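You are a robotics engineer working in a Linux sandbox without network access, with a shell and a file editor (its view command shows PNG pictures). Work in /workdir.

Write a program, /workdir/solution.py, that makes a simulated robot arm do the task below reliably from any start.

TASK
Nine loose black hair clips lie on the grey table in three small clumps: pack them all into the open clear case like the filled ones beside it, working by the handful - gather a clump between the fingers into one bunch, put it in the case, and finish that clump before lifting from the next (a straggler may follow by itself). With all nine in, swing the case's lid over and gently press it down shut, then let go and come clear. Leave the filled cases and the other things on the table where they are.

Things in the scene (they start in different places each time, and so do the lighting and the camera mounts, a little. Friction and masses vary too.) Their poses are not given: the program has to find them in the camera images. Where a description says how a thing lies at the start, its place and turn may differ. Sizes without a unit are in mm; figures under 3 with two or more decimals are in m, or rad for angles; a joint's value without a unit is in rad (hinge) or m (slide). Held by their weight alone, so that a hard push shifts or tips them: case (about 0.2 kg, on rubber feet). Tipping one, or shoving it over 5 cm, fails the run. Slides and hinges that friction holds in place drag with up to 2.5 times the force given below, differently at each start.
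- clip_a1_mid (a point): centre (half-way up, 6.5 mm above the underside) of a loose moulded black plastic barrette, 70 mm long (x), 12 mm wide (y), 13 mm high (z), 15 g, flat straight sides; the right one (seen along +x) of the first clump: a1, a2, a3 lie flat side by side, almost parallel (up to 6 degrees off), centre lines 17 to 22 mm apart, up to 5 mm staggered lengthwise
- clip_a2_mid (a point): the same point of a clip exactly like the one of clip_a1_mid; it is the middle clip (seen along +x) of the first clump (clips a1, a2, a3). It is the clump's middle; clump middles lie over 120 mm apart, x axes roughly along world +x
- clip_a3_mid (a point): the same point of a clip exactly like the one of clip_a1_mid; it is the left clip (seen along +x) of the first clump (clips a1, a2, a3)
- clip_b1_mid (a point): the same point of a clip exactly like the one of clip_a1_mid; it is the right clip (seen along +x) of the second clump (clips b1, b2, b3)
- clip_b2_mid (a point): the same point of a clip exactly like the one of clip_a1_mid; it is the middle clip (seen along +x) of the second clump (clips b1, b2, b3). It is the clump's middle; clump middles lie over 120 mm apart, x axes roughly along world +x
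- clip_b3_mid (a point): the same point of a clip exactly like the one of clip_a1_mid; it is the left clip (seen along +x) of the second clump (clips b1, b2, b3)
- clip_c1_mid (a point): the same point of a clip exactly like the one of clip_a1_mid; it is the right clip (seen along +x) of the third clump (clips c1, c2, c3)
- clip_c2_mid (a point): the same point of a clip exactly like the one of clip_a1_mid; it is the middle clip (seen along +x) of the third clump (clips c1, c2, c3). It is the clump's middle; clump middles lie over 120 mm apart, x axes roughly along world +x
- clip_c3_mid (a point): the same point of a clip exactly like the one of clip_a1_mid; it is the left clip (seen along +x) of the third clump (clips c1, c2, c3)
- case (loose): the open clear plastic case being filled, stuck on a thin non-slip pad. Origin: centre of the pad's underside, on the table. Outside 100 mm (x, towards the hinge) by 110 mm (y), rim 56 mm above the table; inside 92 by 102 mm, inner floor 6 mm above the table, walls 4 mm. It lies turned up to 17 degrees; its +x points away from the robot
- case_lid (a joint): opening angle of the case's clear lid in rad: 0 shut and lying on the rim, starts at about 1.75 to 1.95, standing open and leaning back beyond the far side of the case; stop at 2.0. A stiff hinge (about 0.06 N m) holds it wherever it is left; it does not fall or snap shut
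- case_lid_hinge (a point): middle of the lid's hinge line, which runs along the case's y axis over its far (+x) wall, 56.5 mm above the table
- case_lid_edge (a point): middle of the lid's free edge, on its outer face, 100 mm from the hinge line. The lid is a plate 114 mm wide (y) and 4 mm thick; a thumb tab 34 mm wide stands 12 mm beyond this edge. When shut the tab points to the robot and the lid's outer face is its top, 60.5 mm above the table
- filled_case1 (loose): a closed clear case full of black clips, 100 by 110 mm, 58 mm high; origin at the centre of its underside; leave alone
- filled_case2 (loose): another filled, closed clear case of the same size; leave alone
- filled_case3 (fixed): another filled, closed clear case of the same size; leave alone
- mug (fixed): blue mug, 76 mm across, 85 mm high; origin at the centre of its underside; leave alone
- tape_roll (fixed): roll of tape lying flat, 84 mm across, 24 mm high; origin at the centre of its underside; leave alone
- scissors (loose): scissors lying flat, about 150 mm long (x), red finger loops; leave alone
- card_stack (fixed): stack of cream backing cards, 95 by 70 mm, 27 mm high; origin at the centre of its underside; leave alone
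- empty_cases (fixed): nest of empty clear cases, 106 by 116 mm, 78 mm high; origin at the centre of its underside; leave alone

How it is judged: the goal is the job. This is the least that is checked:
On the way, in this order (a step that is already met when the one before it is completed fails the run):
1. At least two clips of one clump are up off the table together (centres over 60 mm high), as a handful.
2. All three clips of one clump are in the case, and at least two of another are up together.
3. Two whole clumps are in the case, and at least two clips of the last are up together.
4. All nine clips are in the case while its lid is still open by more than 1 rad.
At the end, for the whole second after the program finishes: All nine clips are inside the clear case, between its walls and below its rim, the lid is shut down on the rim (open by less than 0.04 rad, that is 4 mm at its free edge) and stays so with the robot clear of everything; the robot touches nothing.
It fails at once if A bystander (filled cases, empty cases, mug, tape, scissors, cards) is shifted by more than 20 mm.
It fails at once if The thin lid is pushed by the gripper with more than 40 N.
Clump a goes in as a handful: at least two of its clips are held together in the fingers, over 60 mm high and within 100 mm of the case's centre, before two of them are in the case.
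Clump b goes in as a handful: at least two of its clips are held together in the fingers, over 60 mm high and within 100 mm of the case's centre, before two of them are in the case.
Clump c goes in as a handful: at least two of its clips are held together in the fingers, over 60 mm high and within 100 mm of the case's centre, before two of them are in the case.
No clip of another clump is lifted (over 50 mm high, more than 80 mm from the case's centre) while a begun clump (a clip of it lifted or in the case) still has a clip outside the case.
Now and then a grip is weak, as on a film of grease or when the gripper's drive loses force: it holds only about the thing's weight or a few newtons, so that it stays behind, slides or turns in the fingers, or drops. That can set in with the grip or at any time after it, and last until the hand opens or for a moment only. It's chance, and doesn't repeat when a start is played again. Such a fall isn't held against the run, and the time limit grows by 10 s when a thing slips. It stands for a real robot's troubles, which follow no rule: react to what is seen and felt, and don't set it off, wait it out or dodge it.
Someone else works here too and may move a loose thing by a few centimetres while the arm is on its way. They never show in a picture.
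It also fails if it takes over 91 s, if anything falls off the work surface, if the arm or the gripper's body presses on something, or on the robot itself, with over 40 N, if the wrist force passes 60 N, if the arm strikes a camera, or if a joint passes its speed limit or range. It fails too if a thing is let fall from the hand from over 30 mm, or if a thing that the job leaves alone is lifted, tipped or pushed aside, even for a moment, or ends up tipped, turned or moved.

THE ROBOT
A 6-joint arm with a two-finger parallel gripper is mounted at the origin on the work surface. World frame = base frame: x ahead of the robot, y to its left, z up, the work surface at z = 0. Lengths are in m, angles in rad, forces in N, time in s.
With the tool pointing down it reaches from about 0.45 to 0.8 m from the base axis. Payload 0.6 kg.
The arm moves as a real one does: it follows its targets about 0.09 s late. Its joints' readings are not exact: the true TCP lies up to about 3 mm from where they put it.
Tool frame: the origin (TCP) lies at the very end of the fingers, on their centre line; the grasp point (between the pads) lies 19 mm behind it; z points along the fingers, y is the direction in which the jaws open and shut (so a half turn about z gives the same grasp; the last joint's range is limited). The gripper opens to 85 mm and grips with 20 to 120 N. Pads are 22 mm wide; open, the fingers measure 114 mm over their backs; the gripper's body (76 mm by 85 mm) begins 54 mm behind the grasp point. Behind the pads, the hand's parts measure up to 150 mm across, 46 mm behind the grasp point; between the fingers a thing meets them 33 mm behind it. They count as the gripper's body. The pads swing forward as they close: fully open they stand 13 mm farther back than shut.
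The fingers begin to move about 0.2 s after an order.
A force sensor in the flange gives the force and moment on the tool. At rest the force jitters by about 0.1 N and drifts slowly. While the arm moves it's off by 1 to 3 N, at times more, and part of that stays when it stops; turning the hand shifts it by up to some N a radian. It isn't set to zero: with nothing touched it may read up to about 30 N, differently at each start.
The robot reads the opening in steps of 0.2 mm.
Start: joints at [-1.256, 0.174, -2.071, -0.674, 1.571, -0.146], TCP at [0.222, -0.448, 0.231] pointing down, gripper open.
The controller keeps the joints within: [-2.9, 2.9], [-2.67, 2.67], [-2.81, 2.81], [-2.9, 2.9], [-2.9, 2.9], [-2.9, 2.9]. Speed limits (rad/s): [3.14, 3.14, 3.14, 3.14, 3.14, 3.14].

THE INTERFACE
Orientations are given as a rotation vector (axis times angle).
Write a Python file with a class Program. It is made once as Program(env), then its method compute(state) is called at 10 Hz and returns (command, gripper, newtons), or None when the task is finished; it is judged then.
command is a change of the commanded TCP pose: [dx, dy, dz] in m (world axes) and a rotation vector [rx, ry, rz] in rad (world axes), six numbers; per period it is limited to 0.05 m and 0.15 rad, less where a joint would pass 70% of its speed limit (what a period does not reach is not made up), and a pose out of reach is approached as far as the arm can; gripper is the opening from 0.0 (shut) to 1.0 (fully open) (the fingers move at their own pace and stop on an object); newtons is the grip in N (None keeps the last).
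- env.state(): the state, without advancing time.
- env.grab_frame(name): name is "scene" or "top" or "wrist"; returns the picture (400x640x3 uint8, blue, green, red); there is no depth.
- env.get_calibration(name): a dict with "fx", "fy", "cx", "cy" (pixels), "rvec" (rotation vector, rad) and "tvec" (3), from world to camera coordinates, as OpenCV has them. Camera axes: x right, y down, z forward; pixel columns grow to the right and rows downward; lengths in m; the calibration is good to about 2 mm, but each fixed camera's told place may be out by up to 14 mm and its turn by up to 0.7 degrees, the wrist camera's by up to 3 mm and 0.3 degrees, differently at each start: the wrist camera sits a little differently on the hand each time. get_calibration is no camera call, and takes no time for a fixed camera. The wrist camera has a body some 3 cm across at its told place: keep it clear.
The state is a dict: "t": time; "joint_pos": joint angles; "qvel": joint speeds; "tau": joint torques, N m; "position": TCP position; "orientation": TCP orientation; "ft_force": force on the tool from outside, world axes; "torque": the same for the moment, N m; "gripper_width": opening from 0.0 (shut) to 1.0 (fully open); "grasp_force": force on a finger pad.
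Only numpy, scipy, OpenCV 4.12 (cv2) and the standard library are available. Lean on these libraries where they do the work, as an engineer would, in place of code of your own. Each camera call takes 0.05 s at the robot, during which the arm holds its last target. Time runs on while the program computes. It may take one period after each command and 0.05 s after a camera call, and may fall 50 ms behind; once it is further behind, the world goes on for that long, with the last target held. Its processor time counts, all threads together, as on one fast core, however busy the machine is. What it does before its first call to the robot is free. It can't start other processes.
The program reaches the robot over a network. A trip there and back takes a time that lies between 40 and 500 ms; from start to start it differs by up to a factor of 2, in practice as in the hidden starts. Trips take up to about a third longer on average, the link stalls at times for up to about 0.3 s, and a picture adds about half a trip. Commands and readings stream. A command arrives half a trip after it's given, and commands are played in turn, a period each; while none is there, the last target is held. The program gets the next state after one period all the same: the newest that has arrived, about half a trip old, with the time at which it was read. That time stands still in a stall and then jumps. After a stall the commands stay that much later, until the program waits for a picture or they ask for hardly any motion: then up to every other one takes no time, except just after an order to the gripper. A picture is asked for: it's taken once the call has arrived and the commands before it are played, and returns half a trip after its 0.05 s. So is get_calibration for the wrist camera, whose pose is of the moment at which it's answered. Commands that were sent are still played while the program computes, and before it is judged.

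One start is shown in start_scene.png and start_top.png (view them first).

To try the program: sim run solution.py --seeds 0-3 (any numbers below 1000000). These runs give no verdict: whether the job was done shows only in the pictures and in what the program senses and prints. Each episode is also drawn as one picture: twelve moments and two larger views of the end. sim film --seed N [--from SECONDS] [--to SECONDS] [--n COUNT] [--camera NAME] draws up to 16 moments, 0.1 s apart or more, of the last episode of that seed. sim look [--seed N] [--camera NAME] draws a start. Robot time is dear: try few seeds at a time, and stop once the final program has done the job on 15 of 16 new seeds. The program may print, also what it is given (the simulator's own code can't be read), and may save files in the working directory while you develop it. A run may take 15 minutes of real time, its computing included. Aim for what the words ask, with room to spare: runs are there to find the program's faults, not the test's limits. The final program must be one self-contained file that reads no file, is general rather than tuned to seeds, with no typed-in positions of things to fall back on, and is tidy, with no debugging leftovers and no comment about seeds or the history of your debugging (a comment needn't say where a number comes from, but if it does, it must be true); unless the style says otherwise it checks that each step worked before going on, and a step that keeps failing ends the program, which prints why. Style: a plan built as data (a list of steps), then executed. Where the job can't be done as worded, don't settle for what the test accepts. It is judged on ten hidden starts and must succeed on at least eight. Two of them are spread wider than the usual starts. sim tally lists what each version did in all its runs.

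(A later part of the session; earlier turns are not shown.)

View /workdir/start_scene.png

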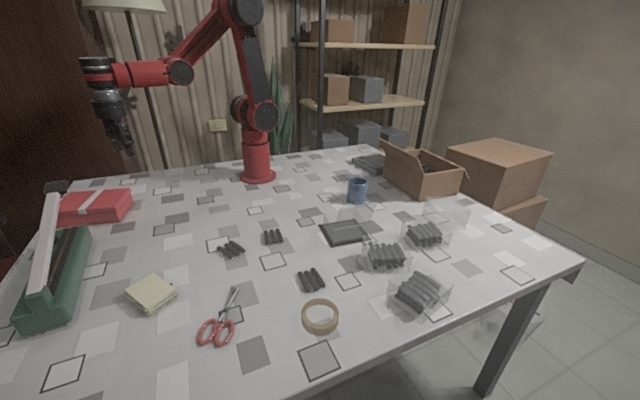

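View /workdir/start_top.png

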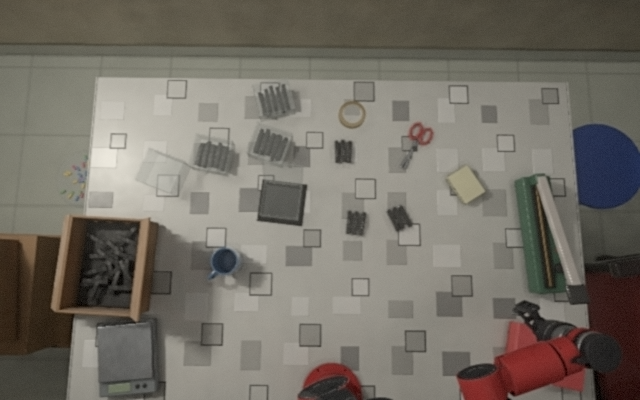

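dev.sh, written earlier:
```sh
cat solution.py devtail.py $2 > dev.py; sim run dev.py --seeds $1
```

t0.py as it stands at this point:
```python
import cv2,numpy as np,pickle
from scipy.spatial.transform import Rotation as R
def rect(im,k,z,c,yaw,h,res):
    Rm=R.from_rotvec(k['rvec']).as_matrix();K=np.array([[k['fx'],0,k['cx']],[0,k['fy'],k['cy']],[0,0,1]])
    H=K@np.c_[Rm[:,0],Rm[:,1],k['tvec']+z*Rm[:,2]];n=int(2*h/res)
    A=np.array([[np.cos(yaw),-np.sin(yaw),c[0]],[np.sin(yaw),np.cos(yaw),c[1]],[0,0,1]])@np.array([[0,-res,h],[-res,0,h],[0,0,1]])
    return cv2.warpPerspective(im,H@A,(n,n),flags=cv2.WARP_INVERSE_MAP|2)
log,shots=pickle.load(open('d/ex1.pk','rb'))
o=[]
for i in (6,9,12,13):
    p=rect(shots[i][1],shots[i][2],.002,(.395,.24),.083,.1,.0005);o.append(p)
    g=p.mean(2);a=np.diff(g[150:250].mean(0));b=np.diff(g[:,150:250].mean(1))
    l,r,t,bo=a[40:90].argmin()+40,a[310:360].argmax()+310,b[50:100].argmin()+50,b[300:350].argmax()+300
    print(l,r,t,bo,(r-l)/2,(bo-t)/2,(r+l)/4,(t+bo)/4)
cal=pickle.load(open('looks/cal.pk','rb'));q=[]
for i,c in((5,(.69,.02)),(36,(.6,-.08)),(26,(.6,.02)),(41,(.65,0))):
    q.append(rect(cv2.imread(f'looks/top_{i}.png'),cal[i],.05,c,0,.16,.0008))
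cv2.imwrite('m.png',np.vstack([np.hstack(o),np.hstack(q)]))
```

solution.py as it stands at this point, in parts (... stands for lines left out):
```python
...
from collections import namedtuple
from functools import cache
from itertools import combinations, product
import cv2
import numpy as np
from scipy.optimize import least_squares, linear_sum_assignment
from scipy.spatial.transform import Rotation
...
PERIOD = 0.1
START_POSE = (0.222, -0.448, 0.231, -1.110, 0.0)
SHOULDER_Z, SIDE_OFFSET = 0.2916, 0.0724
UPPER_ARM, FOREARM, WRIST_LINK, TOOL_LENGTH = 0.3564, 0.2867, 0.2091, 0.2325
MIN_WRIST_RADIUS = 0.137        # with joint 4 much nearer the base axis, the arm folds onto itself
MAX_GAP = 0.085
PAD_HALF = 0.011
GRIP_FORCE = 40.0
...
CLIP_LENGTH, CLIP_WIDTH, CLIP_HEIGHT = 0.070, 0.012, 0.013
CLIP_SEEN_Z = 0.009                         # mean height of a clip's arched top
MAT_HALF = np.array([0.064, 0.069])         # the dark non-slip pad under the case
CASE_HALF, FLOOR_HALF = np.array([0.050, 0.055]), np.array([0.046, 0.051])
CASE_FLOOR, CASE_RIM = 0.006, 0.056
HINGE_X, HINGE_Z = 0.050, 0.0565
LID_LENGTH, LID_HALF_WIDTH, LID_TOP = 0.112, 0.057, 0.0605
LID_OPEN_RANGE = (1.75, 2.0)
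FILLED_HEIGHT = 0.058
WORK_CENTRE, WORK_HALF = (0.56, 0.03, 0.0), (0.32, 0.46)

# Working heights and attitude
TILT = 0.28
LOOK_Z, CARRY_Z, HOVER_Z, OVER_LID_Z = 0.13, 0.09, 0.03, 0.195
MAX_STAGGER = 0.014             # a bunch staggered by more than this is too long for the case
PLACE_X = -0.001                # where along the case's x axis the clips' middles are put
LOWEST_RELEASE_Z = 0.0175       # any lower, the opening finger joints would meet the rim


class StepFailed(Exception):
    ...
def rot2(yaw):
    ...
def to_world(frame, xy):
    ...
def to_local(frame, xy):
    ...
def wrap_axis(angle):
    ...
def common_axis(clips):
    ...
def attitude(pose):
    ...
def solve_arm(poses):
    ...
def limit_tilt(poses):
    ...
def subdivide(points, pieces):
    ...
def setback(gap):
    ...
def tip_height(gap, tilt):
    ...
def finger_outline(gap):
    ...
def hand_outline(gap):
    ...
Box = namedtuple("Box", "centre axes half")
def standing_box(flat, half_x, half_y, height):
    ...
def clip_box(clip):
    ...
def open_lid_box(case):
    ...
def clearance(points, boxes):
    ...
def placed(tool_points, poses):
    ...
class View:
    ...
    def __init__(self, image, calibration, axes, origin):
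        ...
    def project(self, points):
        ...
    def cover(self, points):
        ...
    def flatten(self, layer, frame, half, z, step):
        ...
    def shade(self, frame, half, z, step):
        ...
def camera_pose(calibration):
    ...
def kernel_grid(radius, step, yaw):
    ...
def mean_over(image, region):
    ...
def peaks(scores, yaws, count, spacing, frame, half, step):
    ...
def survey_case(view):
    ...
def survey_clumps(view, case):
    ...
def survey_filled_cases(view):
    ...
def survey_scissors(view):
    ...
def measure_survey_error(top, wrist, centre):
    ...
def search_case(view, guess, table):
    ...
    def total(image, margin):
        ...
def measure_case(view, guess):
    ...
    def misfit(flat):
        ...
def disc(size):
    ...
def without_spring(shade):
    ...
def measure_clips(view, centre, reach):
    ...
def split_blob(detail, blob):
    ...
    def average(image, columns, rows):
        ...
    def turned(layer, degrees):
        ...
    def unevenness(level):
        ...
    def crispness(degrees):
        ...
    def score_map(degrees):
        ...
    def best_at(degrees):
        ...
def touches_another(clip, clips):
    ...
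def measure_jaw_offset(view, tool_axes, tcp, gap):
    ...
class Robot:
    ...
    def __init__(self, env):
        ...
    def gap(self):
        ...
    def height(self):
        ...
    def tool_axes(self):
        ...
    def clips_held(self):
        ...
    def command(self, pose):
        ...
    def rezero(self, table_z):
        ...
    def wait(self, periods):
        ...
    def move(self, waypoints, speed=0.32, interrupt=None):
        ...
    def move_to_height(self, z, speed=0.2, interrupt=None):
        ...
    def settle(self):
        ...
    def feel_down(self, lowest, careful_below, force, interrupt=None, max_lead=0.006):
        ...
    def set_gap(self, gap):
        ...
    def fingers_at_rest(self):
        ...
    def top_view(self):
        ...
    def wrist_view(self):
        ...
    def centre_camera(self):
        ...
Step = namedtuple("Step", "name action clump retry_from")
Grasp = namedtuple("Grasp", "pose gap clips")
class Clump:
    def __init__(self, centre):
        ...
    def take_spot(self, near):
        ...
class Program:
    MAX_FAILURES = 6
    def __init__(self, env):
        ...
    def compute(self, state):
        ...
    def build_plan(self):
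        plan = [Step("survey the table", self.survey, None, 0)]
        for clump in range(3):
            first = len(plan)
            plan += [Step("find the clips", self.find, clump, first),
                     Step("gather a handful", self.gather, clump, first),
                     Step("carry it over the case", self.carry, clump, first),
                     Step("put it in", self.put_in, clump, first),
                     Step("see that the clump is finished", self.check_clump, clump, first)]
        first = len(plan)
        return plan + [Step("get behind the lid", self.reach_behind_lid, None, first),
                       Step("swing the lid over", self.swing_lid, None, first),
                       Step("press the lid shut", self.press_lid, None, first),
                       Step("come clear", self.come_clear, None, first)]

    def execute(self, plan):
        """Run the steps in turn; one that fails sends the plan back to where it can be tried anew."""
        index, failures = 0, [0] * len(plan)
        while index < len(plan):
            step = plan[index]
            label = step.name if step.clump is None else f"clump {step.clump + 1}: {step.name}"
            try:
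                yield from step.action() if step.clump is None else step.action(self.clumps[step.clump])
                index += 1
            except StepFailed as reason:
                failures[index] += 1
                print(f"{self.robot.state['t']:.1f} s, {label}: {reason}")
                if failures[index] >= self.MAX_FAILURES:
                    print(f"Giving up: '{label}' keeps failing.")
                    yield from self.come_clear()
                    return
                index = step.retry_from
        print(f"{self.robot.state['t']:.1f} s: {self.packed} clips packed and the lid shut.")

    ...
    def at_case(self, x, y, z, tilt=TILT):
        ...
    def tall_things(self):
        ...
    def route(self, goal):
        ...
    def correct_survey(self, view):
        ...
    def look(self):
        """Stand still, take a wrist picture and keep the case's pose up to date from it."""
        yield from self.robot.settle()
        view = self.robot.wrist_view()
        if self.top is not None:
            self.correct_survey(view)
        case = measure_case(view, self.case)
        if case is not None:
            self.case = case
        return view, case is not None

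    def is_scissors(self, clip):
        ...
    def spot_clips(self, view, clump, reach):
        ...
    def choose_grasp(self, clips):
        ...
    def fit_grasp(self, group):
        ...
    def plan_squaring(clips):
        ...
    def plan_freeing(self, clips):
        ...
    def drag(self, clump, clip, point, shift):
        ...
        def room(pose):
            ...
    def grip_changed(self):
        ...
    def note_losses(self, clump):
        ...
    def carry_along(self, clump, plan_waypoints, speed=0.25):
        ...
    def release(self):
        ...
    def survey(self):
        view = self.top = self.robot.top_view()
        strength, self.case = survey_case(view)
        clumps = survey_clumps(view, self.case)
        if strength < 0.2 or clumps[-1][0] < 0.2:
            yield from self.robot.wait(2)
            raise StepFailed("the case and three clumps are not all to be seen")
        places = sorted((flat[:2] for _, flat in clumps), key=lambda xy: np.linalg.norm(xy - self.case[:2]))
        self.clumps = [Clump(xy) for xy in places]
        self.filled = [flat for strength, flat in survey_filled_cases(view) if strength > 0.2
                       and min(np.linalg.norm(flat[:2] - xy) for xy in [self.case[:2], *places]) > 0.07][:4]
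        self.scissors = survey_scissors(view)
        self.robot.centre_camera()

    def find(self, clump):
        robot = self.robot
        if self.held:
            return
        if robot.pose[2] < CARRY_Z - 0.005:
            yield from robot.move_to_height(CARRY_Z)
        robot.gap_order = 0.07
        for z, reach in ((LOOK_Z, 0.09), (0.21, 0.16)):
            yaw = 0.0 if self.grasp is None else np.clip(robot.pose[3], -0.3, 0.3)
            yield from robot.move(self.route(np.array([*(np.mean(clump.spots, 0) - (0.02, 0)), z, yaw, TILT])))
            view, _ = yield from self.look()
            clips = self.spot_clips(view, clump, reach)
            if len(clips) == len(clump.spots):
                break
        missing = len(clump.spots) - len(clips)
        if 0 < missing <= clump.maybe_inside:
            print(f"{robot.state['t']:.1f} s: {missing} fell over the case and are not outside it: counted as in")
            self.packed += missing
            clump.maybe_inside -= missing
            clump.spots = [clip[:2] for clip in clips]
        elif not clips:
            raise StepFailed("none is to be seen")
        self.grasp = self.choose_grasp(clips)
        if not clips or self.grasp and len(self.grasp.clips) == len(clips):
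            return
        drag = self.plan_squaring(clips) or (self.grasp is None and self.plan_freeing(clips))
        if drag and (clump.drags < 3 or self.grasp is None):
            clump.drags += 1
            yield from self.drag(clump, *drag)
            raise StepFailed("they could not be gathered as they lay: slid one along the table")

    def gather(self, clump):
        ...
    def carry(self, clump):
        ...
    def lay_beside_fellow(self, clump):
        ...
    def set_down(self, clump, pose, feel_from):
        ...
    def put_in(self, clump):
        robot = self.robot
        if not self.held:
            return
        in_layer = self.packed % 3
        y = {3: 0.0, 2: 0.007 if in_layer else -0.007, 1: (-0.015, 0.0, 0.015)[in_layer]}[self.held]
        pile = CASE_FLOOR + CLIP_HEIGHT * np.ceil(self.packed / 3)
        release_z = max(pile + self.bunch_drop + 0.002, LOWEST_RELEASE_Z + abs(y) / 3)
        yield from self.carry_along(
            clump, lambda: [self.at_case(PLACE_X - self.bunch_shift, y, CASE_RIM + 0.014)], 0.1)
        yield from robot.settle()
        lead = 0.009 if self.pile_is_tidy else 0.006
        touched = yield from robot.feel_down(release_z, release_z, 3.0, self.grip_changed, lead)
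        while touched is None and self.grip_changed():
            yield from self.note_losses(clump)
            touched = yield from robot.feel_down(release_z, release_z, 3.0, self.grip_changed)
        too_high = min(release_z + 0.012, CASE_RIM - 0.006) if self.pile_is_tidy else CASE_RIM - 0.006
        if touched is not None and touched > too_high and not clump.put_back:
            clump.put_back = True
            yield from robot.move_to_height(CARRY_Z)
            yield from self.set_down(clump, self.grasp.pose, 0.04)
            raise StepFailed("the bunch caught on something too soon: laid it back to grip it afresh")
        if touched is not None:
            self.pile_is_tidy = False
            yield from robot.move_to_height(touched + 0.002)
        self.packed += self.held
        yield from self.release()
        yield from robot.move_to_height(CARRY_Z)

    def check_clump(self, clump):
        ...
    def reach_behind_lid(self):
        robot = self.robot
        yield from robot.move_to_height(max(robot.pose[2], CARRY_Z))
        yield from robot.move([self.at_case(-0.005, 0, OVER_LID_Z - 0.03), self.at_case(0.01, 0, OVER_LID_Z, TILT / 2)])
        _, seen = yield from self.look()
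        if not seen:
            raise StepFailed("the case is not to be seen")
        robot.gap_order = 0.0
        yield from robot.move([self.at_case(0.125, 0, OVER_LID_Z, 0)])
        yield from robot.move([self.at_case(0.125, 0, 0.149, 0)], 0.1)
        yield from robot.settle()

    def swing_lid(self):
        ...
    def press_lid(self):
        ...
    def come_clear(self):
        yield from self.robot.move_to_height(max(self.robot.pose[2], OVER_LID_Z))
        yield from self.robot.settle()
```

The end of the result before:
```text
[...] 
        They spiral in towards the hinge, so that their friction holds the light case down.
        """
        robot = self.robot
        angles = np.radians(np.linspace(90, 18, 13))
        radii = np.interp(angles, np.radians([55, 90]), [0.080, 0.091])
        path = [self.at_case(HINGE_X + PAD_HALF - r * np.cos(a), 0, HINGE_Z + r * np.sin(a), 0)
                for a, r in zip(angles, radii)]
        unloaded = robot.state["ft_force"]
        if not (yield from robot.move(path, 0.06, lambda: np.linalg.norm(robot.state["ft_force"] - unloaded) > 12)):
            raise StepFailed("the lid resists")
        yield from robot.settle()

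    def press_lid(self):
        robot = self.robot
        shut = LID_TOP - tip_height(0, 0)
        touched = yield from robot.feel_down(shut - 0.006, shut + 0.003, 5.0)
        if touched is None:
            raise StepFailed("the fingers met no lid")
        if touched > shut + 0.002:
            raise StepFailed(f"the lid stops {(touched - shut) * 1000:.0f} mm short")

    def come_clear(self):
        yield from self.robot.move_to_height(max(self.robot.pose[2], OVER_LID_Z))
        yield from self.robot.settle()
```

```bash
cd /workdir; python3 - <<'E'
s=open('solution.py').read()
def rep(a,b):
    global s
    assert s.count(a)==1,(s.count(a),a)
    s=s.replace(a,b)
rep("= 0.13, 0.09, 0.03, 0.195","= 0.13, 0.095, 0.03, 0.195")
rep("""            yaw = 0.0 if self.grasp is None else np.clip(robot.pose[3], -0.3, 0.3)
""","")
rep("z, yaw, TILT])))","z, 0.0, TILT])))")
rep("""        self.packed += self.held
        yield from self.release()
""","""        count = self.held
        yield from self.release()
        self.packed += count
""")
rep("""        yield from robot.move_to_height(max(robot.pose[2], CARRY_Z))
        yield from robot.move([self.at_case(-0.005, 0, OVER_LID_Z - 0.03), self.at_case(0.01, 0, OVER_LID_Z, TILT / 2)])
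""","""        yield from robot.move([(*robot.pose[:2], OVER_LID_Z, *robot.pose[3:]),
                               self.at_case(0.01, 0, OVER_LID_Z, TILT / 2)])
""")
rep("if strength > 0.2\n","if strength > 0.29\n")
rep("""        yield from self.robot.settle()
""" if False else """max(self.robot.pose[2], OVER_LID_Z))
        yield from self.robot.settle()
""","""max(self.robot.pose[2], OVER_LID_Z))
        yield from self.robot.settle()
        if self.robot.height < OVER_LID_Z - 0.01:
            raise StepFailed("the hand did not rise")
""")
rep("""                    yield from self.come_clear()
                    return""","""                    yield from self.robot.move_to_height(OVER_LID_Z)
                    return""")
rep("""Step("come clear", self.come_clear, None, first)]""","""Step("come clear", self.come_clear, None, first + 3)]""")
open('solution.py','w').write(s)
E
python3 - <<'E'
import solution as S,cv2,numpy as np,t1
for i in range(1,49):
    k=t1.cal[i];v=S.View(cv2.imread(f'looks/top_{i}.png'),k,*S.camera_pose(k));_,c=S.survey_case(v);cl=[q[:2] for _,q in S.survey_clumps(v,c)]
    f=[(round(a,2),round(min(np.linalg.norm(b[:2]-x) for x in cl),2)) for a,b in S.survey_filled_cases(v) if min(np.linalg.norm(b[:2]-x) for x in [c[:2]]+cl)>.07]
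    print(i,[(a,float(b)) for a,b in f if b<.2 or 0][:3],'n>.29:',sum(a>.29 for a,_ in f),end=' | ')
E
cat > rec.py <<'E'

_D=Program
class Program(_D):
    left=None;fake=0
    def compute(s,st):
        r=super().compute(st)
        if r is None: return r
        if s.left is None and s.held==3 and s.robot.pose[2]>.002: s.left=3;print('STAY BEHIND',st['t'])
        if s.left: s.left-=1;return r[0],.0355/MAX_GAP,r[2]
        return r
    def put_in(s,c):
        if s.packed==3 and not s.fake:
            s.fake=1;fd=s.robot.feel_down
            def f(*a,**k):
                s.robot.feel_down=fd;yield from fd(.05,.05,3.);return .05
            s.robot.feel_down=f
        yield from super().put_in(c)
E
cat > rec2.py <<'E'

_D=Program
class Program(_D):
    stage=0
    def find(s,c):
        if s.stage==0:
            s.stage=1;yield from super().find(c)
            k=sorted(s.grasp.clips,key=lambda c:c[1])[0];yield from s.drag(c,k,k[:2],rot2(k[2])@(-.02,-.05));c.drags=3;s.stage=2
        yield from super().find(c)
    def choose_grasp(s,clips):
        if s.stage==2: return super().choose_grasp(sorted(clips,key=lambda c:c[1])[:1])
        return super().choose_grasp(clips)
    def carry(s,c):
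        s.stage=3;c.drags=0;yield from super().carry(c)
E
echo; bash dev.sh 44 rec.py; bash dev.sh 17 rec2.py
```

```text
1 [(0.32, 0.19)] n>.29: 4 | 2 [(0.31, 0.15)] n>.29: 5 | 3 [(0.34, 0.15)] n>.29: 5 | 4 [(0.44, 0.19)] n>.29: 5 | 5 [(0.47, 0.12)] n>.29: 5 | 6 [(0.23, 0.15)] n>.29: 4 | 7 [] n>.29: 4 | 8 [(0.29, 0.16)] n>.29: 4 | 9 [(0.46, 0.18), (0.31, 0.17)] n>.29: 5 | 10 [(0.29, 0.16)] n>.29: 4 | 11 [(0.29, 0.19)] n>.29: 4 | 12 [(0.27, 0.13)] n>.29: 4 | 13 [] n>.29: 4 | 14 [(0.45, 0.15), (0.31, 0.15)] n>.29: 5 | 15 [] n>.29: 4 | 16 [] n>.29: 6 | 17 [(0.28, 0.16)] n>.29: 4 | 18 [(0.27, 0.17)] n>.29: 4 | 19 [(0.42, 0.19)] n>.29: 4 | 20 [(0.27, 0.16)] n>.29: 4 | 21 [(0.37, 0.17), (0.33, 0.16), (0.28, 0.16)] n>.29: 4 | 22 [] n>.29: 4 | 23 [(0.28, 0.16)] n>.29: 5 | 24 [(0.45, 0.18)] n>.29: 5 | 25 [(0.26, 0.18)] n>.29: 4 | 26 [(0.48, 0.14)] n>.29: 4 | 27 [] n>.29: 5 | 28 [] n>.29: 5 | 29 [(0.46, 0.15)] n>.29: 5 | 30 [(0.33, 0.18)] n>.29: 5 | 31 [(0.28, 0.16)] n>.29: 4 | 32 [(0.43, 0.18), (0.3, 0.16)] n>.29: 5 | 33 [] n>.29: 5 | 34 [(0.35, 0.18)] n>.29: 4 | 35 [(0.33, 0.16), (0.31, 0.18)] n>.29: 5 | 36 [(0.45, 0.12), (0.26, 0.14)] n>.29: 4 | 37 [] n>.29: 5 | 38 [(0.3, 0.16)] n>.29: 5 | 39 [(0.42, 0.18), (0.28, 0.14)] n>.29: 4 | 40 [] n>.29: 4 | 41 [(0.38, 0.18), (0.2, 0.12)] n>.29: 3 | 42 [] n>.29: 4 | 43 [(0.32, 0.19)] n>.29: 6 | 44 [] n>.29: 5 | 45 [] n>.29: 5 | 46 [(0.32, 0.16)] n>.29: 5 | 47 [(0.29, 0.16)] n>.29: 4 | 48 [(0.45, 0.14)] n>.29: 5 | 
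seed 44: ran (76.42 s, 1.83 s of it while the program computed)
  peaks (forces smoothed over 0.04 s; joint_speed as a share of its limit): {'wrist_N': 16.19, 'joint_speed': 0.45}
  printed:
    tag 6846
    survey err [-0.014 -0.004  0.   ] cam [ 0.0844  0.0084 -0.1415]
    STAY BEHIND 8.825
    [3.2-9.3] gather a handful gap=35.5 case=[0.574 0.23  0.3  ] grasp=[ 0.5956 -0.0237 -0.0063  0.6516  0.28  ] 0.067 n=3
    [12.5-16.4] put it in gap=40.5 case=[0.5774 0.2322 0.2485]
    [18.2-23.8] gather a handful gap=34.5 case=[0.5774 0.2322 0.2485] grasp=[ 0.5908 -0.129  -0.006  -0.0233  0.28  ] 0.066 n=3
    [27.4-35.2] put it in gap=40.5 case=[0.5776 0.2318 0.2468]
    35.2 s, clump 2: put it in: the bunch caught on something too soon: laid it back to grip it afresh
    [36.8-42.5] gather a handful gap=34.5 case=[0.5776 0.2318 0.2468] grasp=[ 0.5918 -0.129  -0.0026  0.      0.28  ] 0.050 n=3
    [46.1-49.7] put it in gap=40.5 case=[0.5777 0.2317 0.2485]
    [52.0-57.7] gather a handful gap=34.5 case=[0.5777 0.2317 0.2485] grasp=[ 0.4457 -0.1303 -0.0072 -0.2851  0.28  ] 0.070 n=3
    [61.6-65.2] put it in gap=40.5 case=[0.5774 0.2319 0.2532]
    [65.2-68.4] get behind the lid gap=0.0 case=[0.5763 0.2324 0.2501]
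       feel [0.053 0.062 5.   ] 0.0587 table 0.0001
    75.0 s: 9 clips packed and the lid shut.
seed 44 drawn, picture: /workdir/pics/film_41_44.png
1 run
seed 17: ran (53.62 s, 2.17 s of it while the program computed)
  peaks (forces smoothed over 0.04 s; joint_speed as a share of its limit): {'wrist_N': 7.56, 'joint_speed': 0.46}
  printed:
    tag 7238
    survey err [ 0.014 -0.014  0.   ] cam [ 0.0844  0.0072 -0.1415]
       feel [0.004 0.014 3.   ] 0.0112 table 0.0
       feel [0.004 0.014 3.   ] 0.0112 table 0.0
    15.1 s, clump 1: find the clips: they could not be gathered as they lay: slid one along the table
       feel [0.004 0.014 3.   ] 0.0112 table 0.0
    23.7 s, clump 1: find the clips: they could not be gathered as they lay: slid one along the table
       feel [0.004 0.014 3.   ] 0.0112 table 0.0
    30.7 s, clump 1: find the clips: they could not be gathered as they lay: slid one along the table
       feel [0.004 0.014 3.   ] 0.0112 table 0.0
    37.0 s, clump 1: find the clips: they could not be gathered as they lay: slid one along the table
       feel [0.004 0.014 3.   ] 0.0113 table 0.0
    43.4 s, clump 1: find the clips: they could not be gathered as they lay: slid one along the table
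       feel [0.004 0.014 3.   ] 0.0113 table 0.0
    51.0 s, clump 1: find the clips: they could not be gathered as they lay: slid one along the table
    Giving up: 'clump 1: find the clips' keeps failing.
seed 17 drawn, picture: /workdir/pics/film_42_17.png
1 run
```

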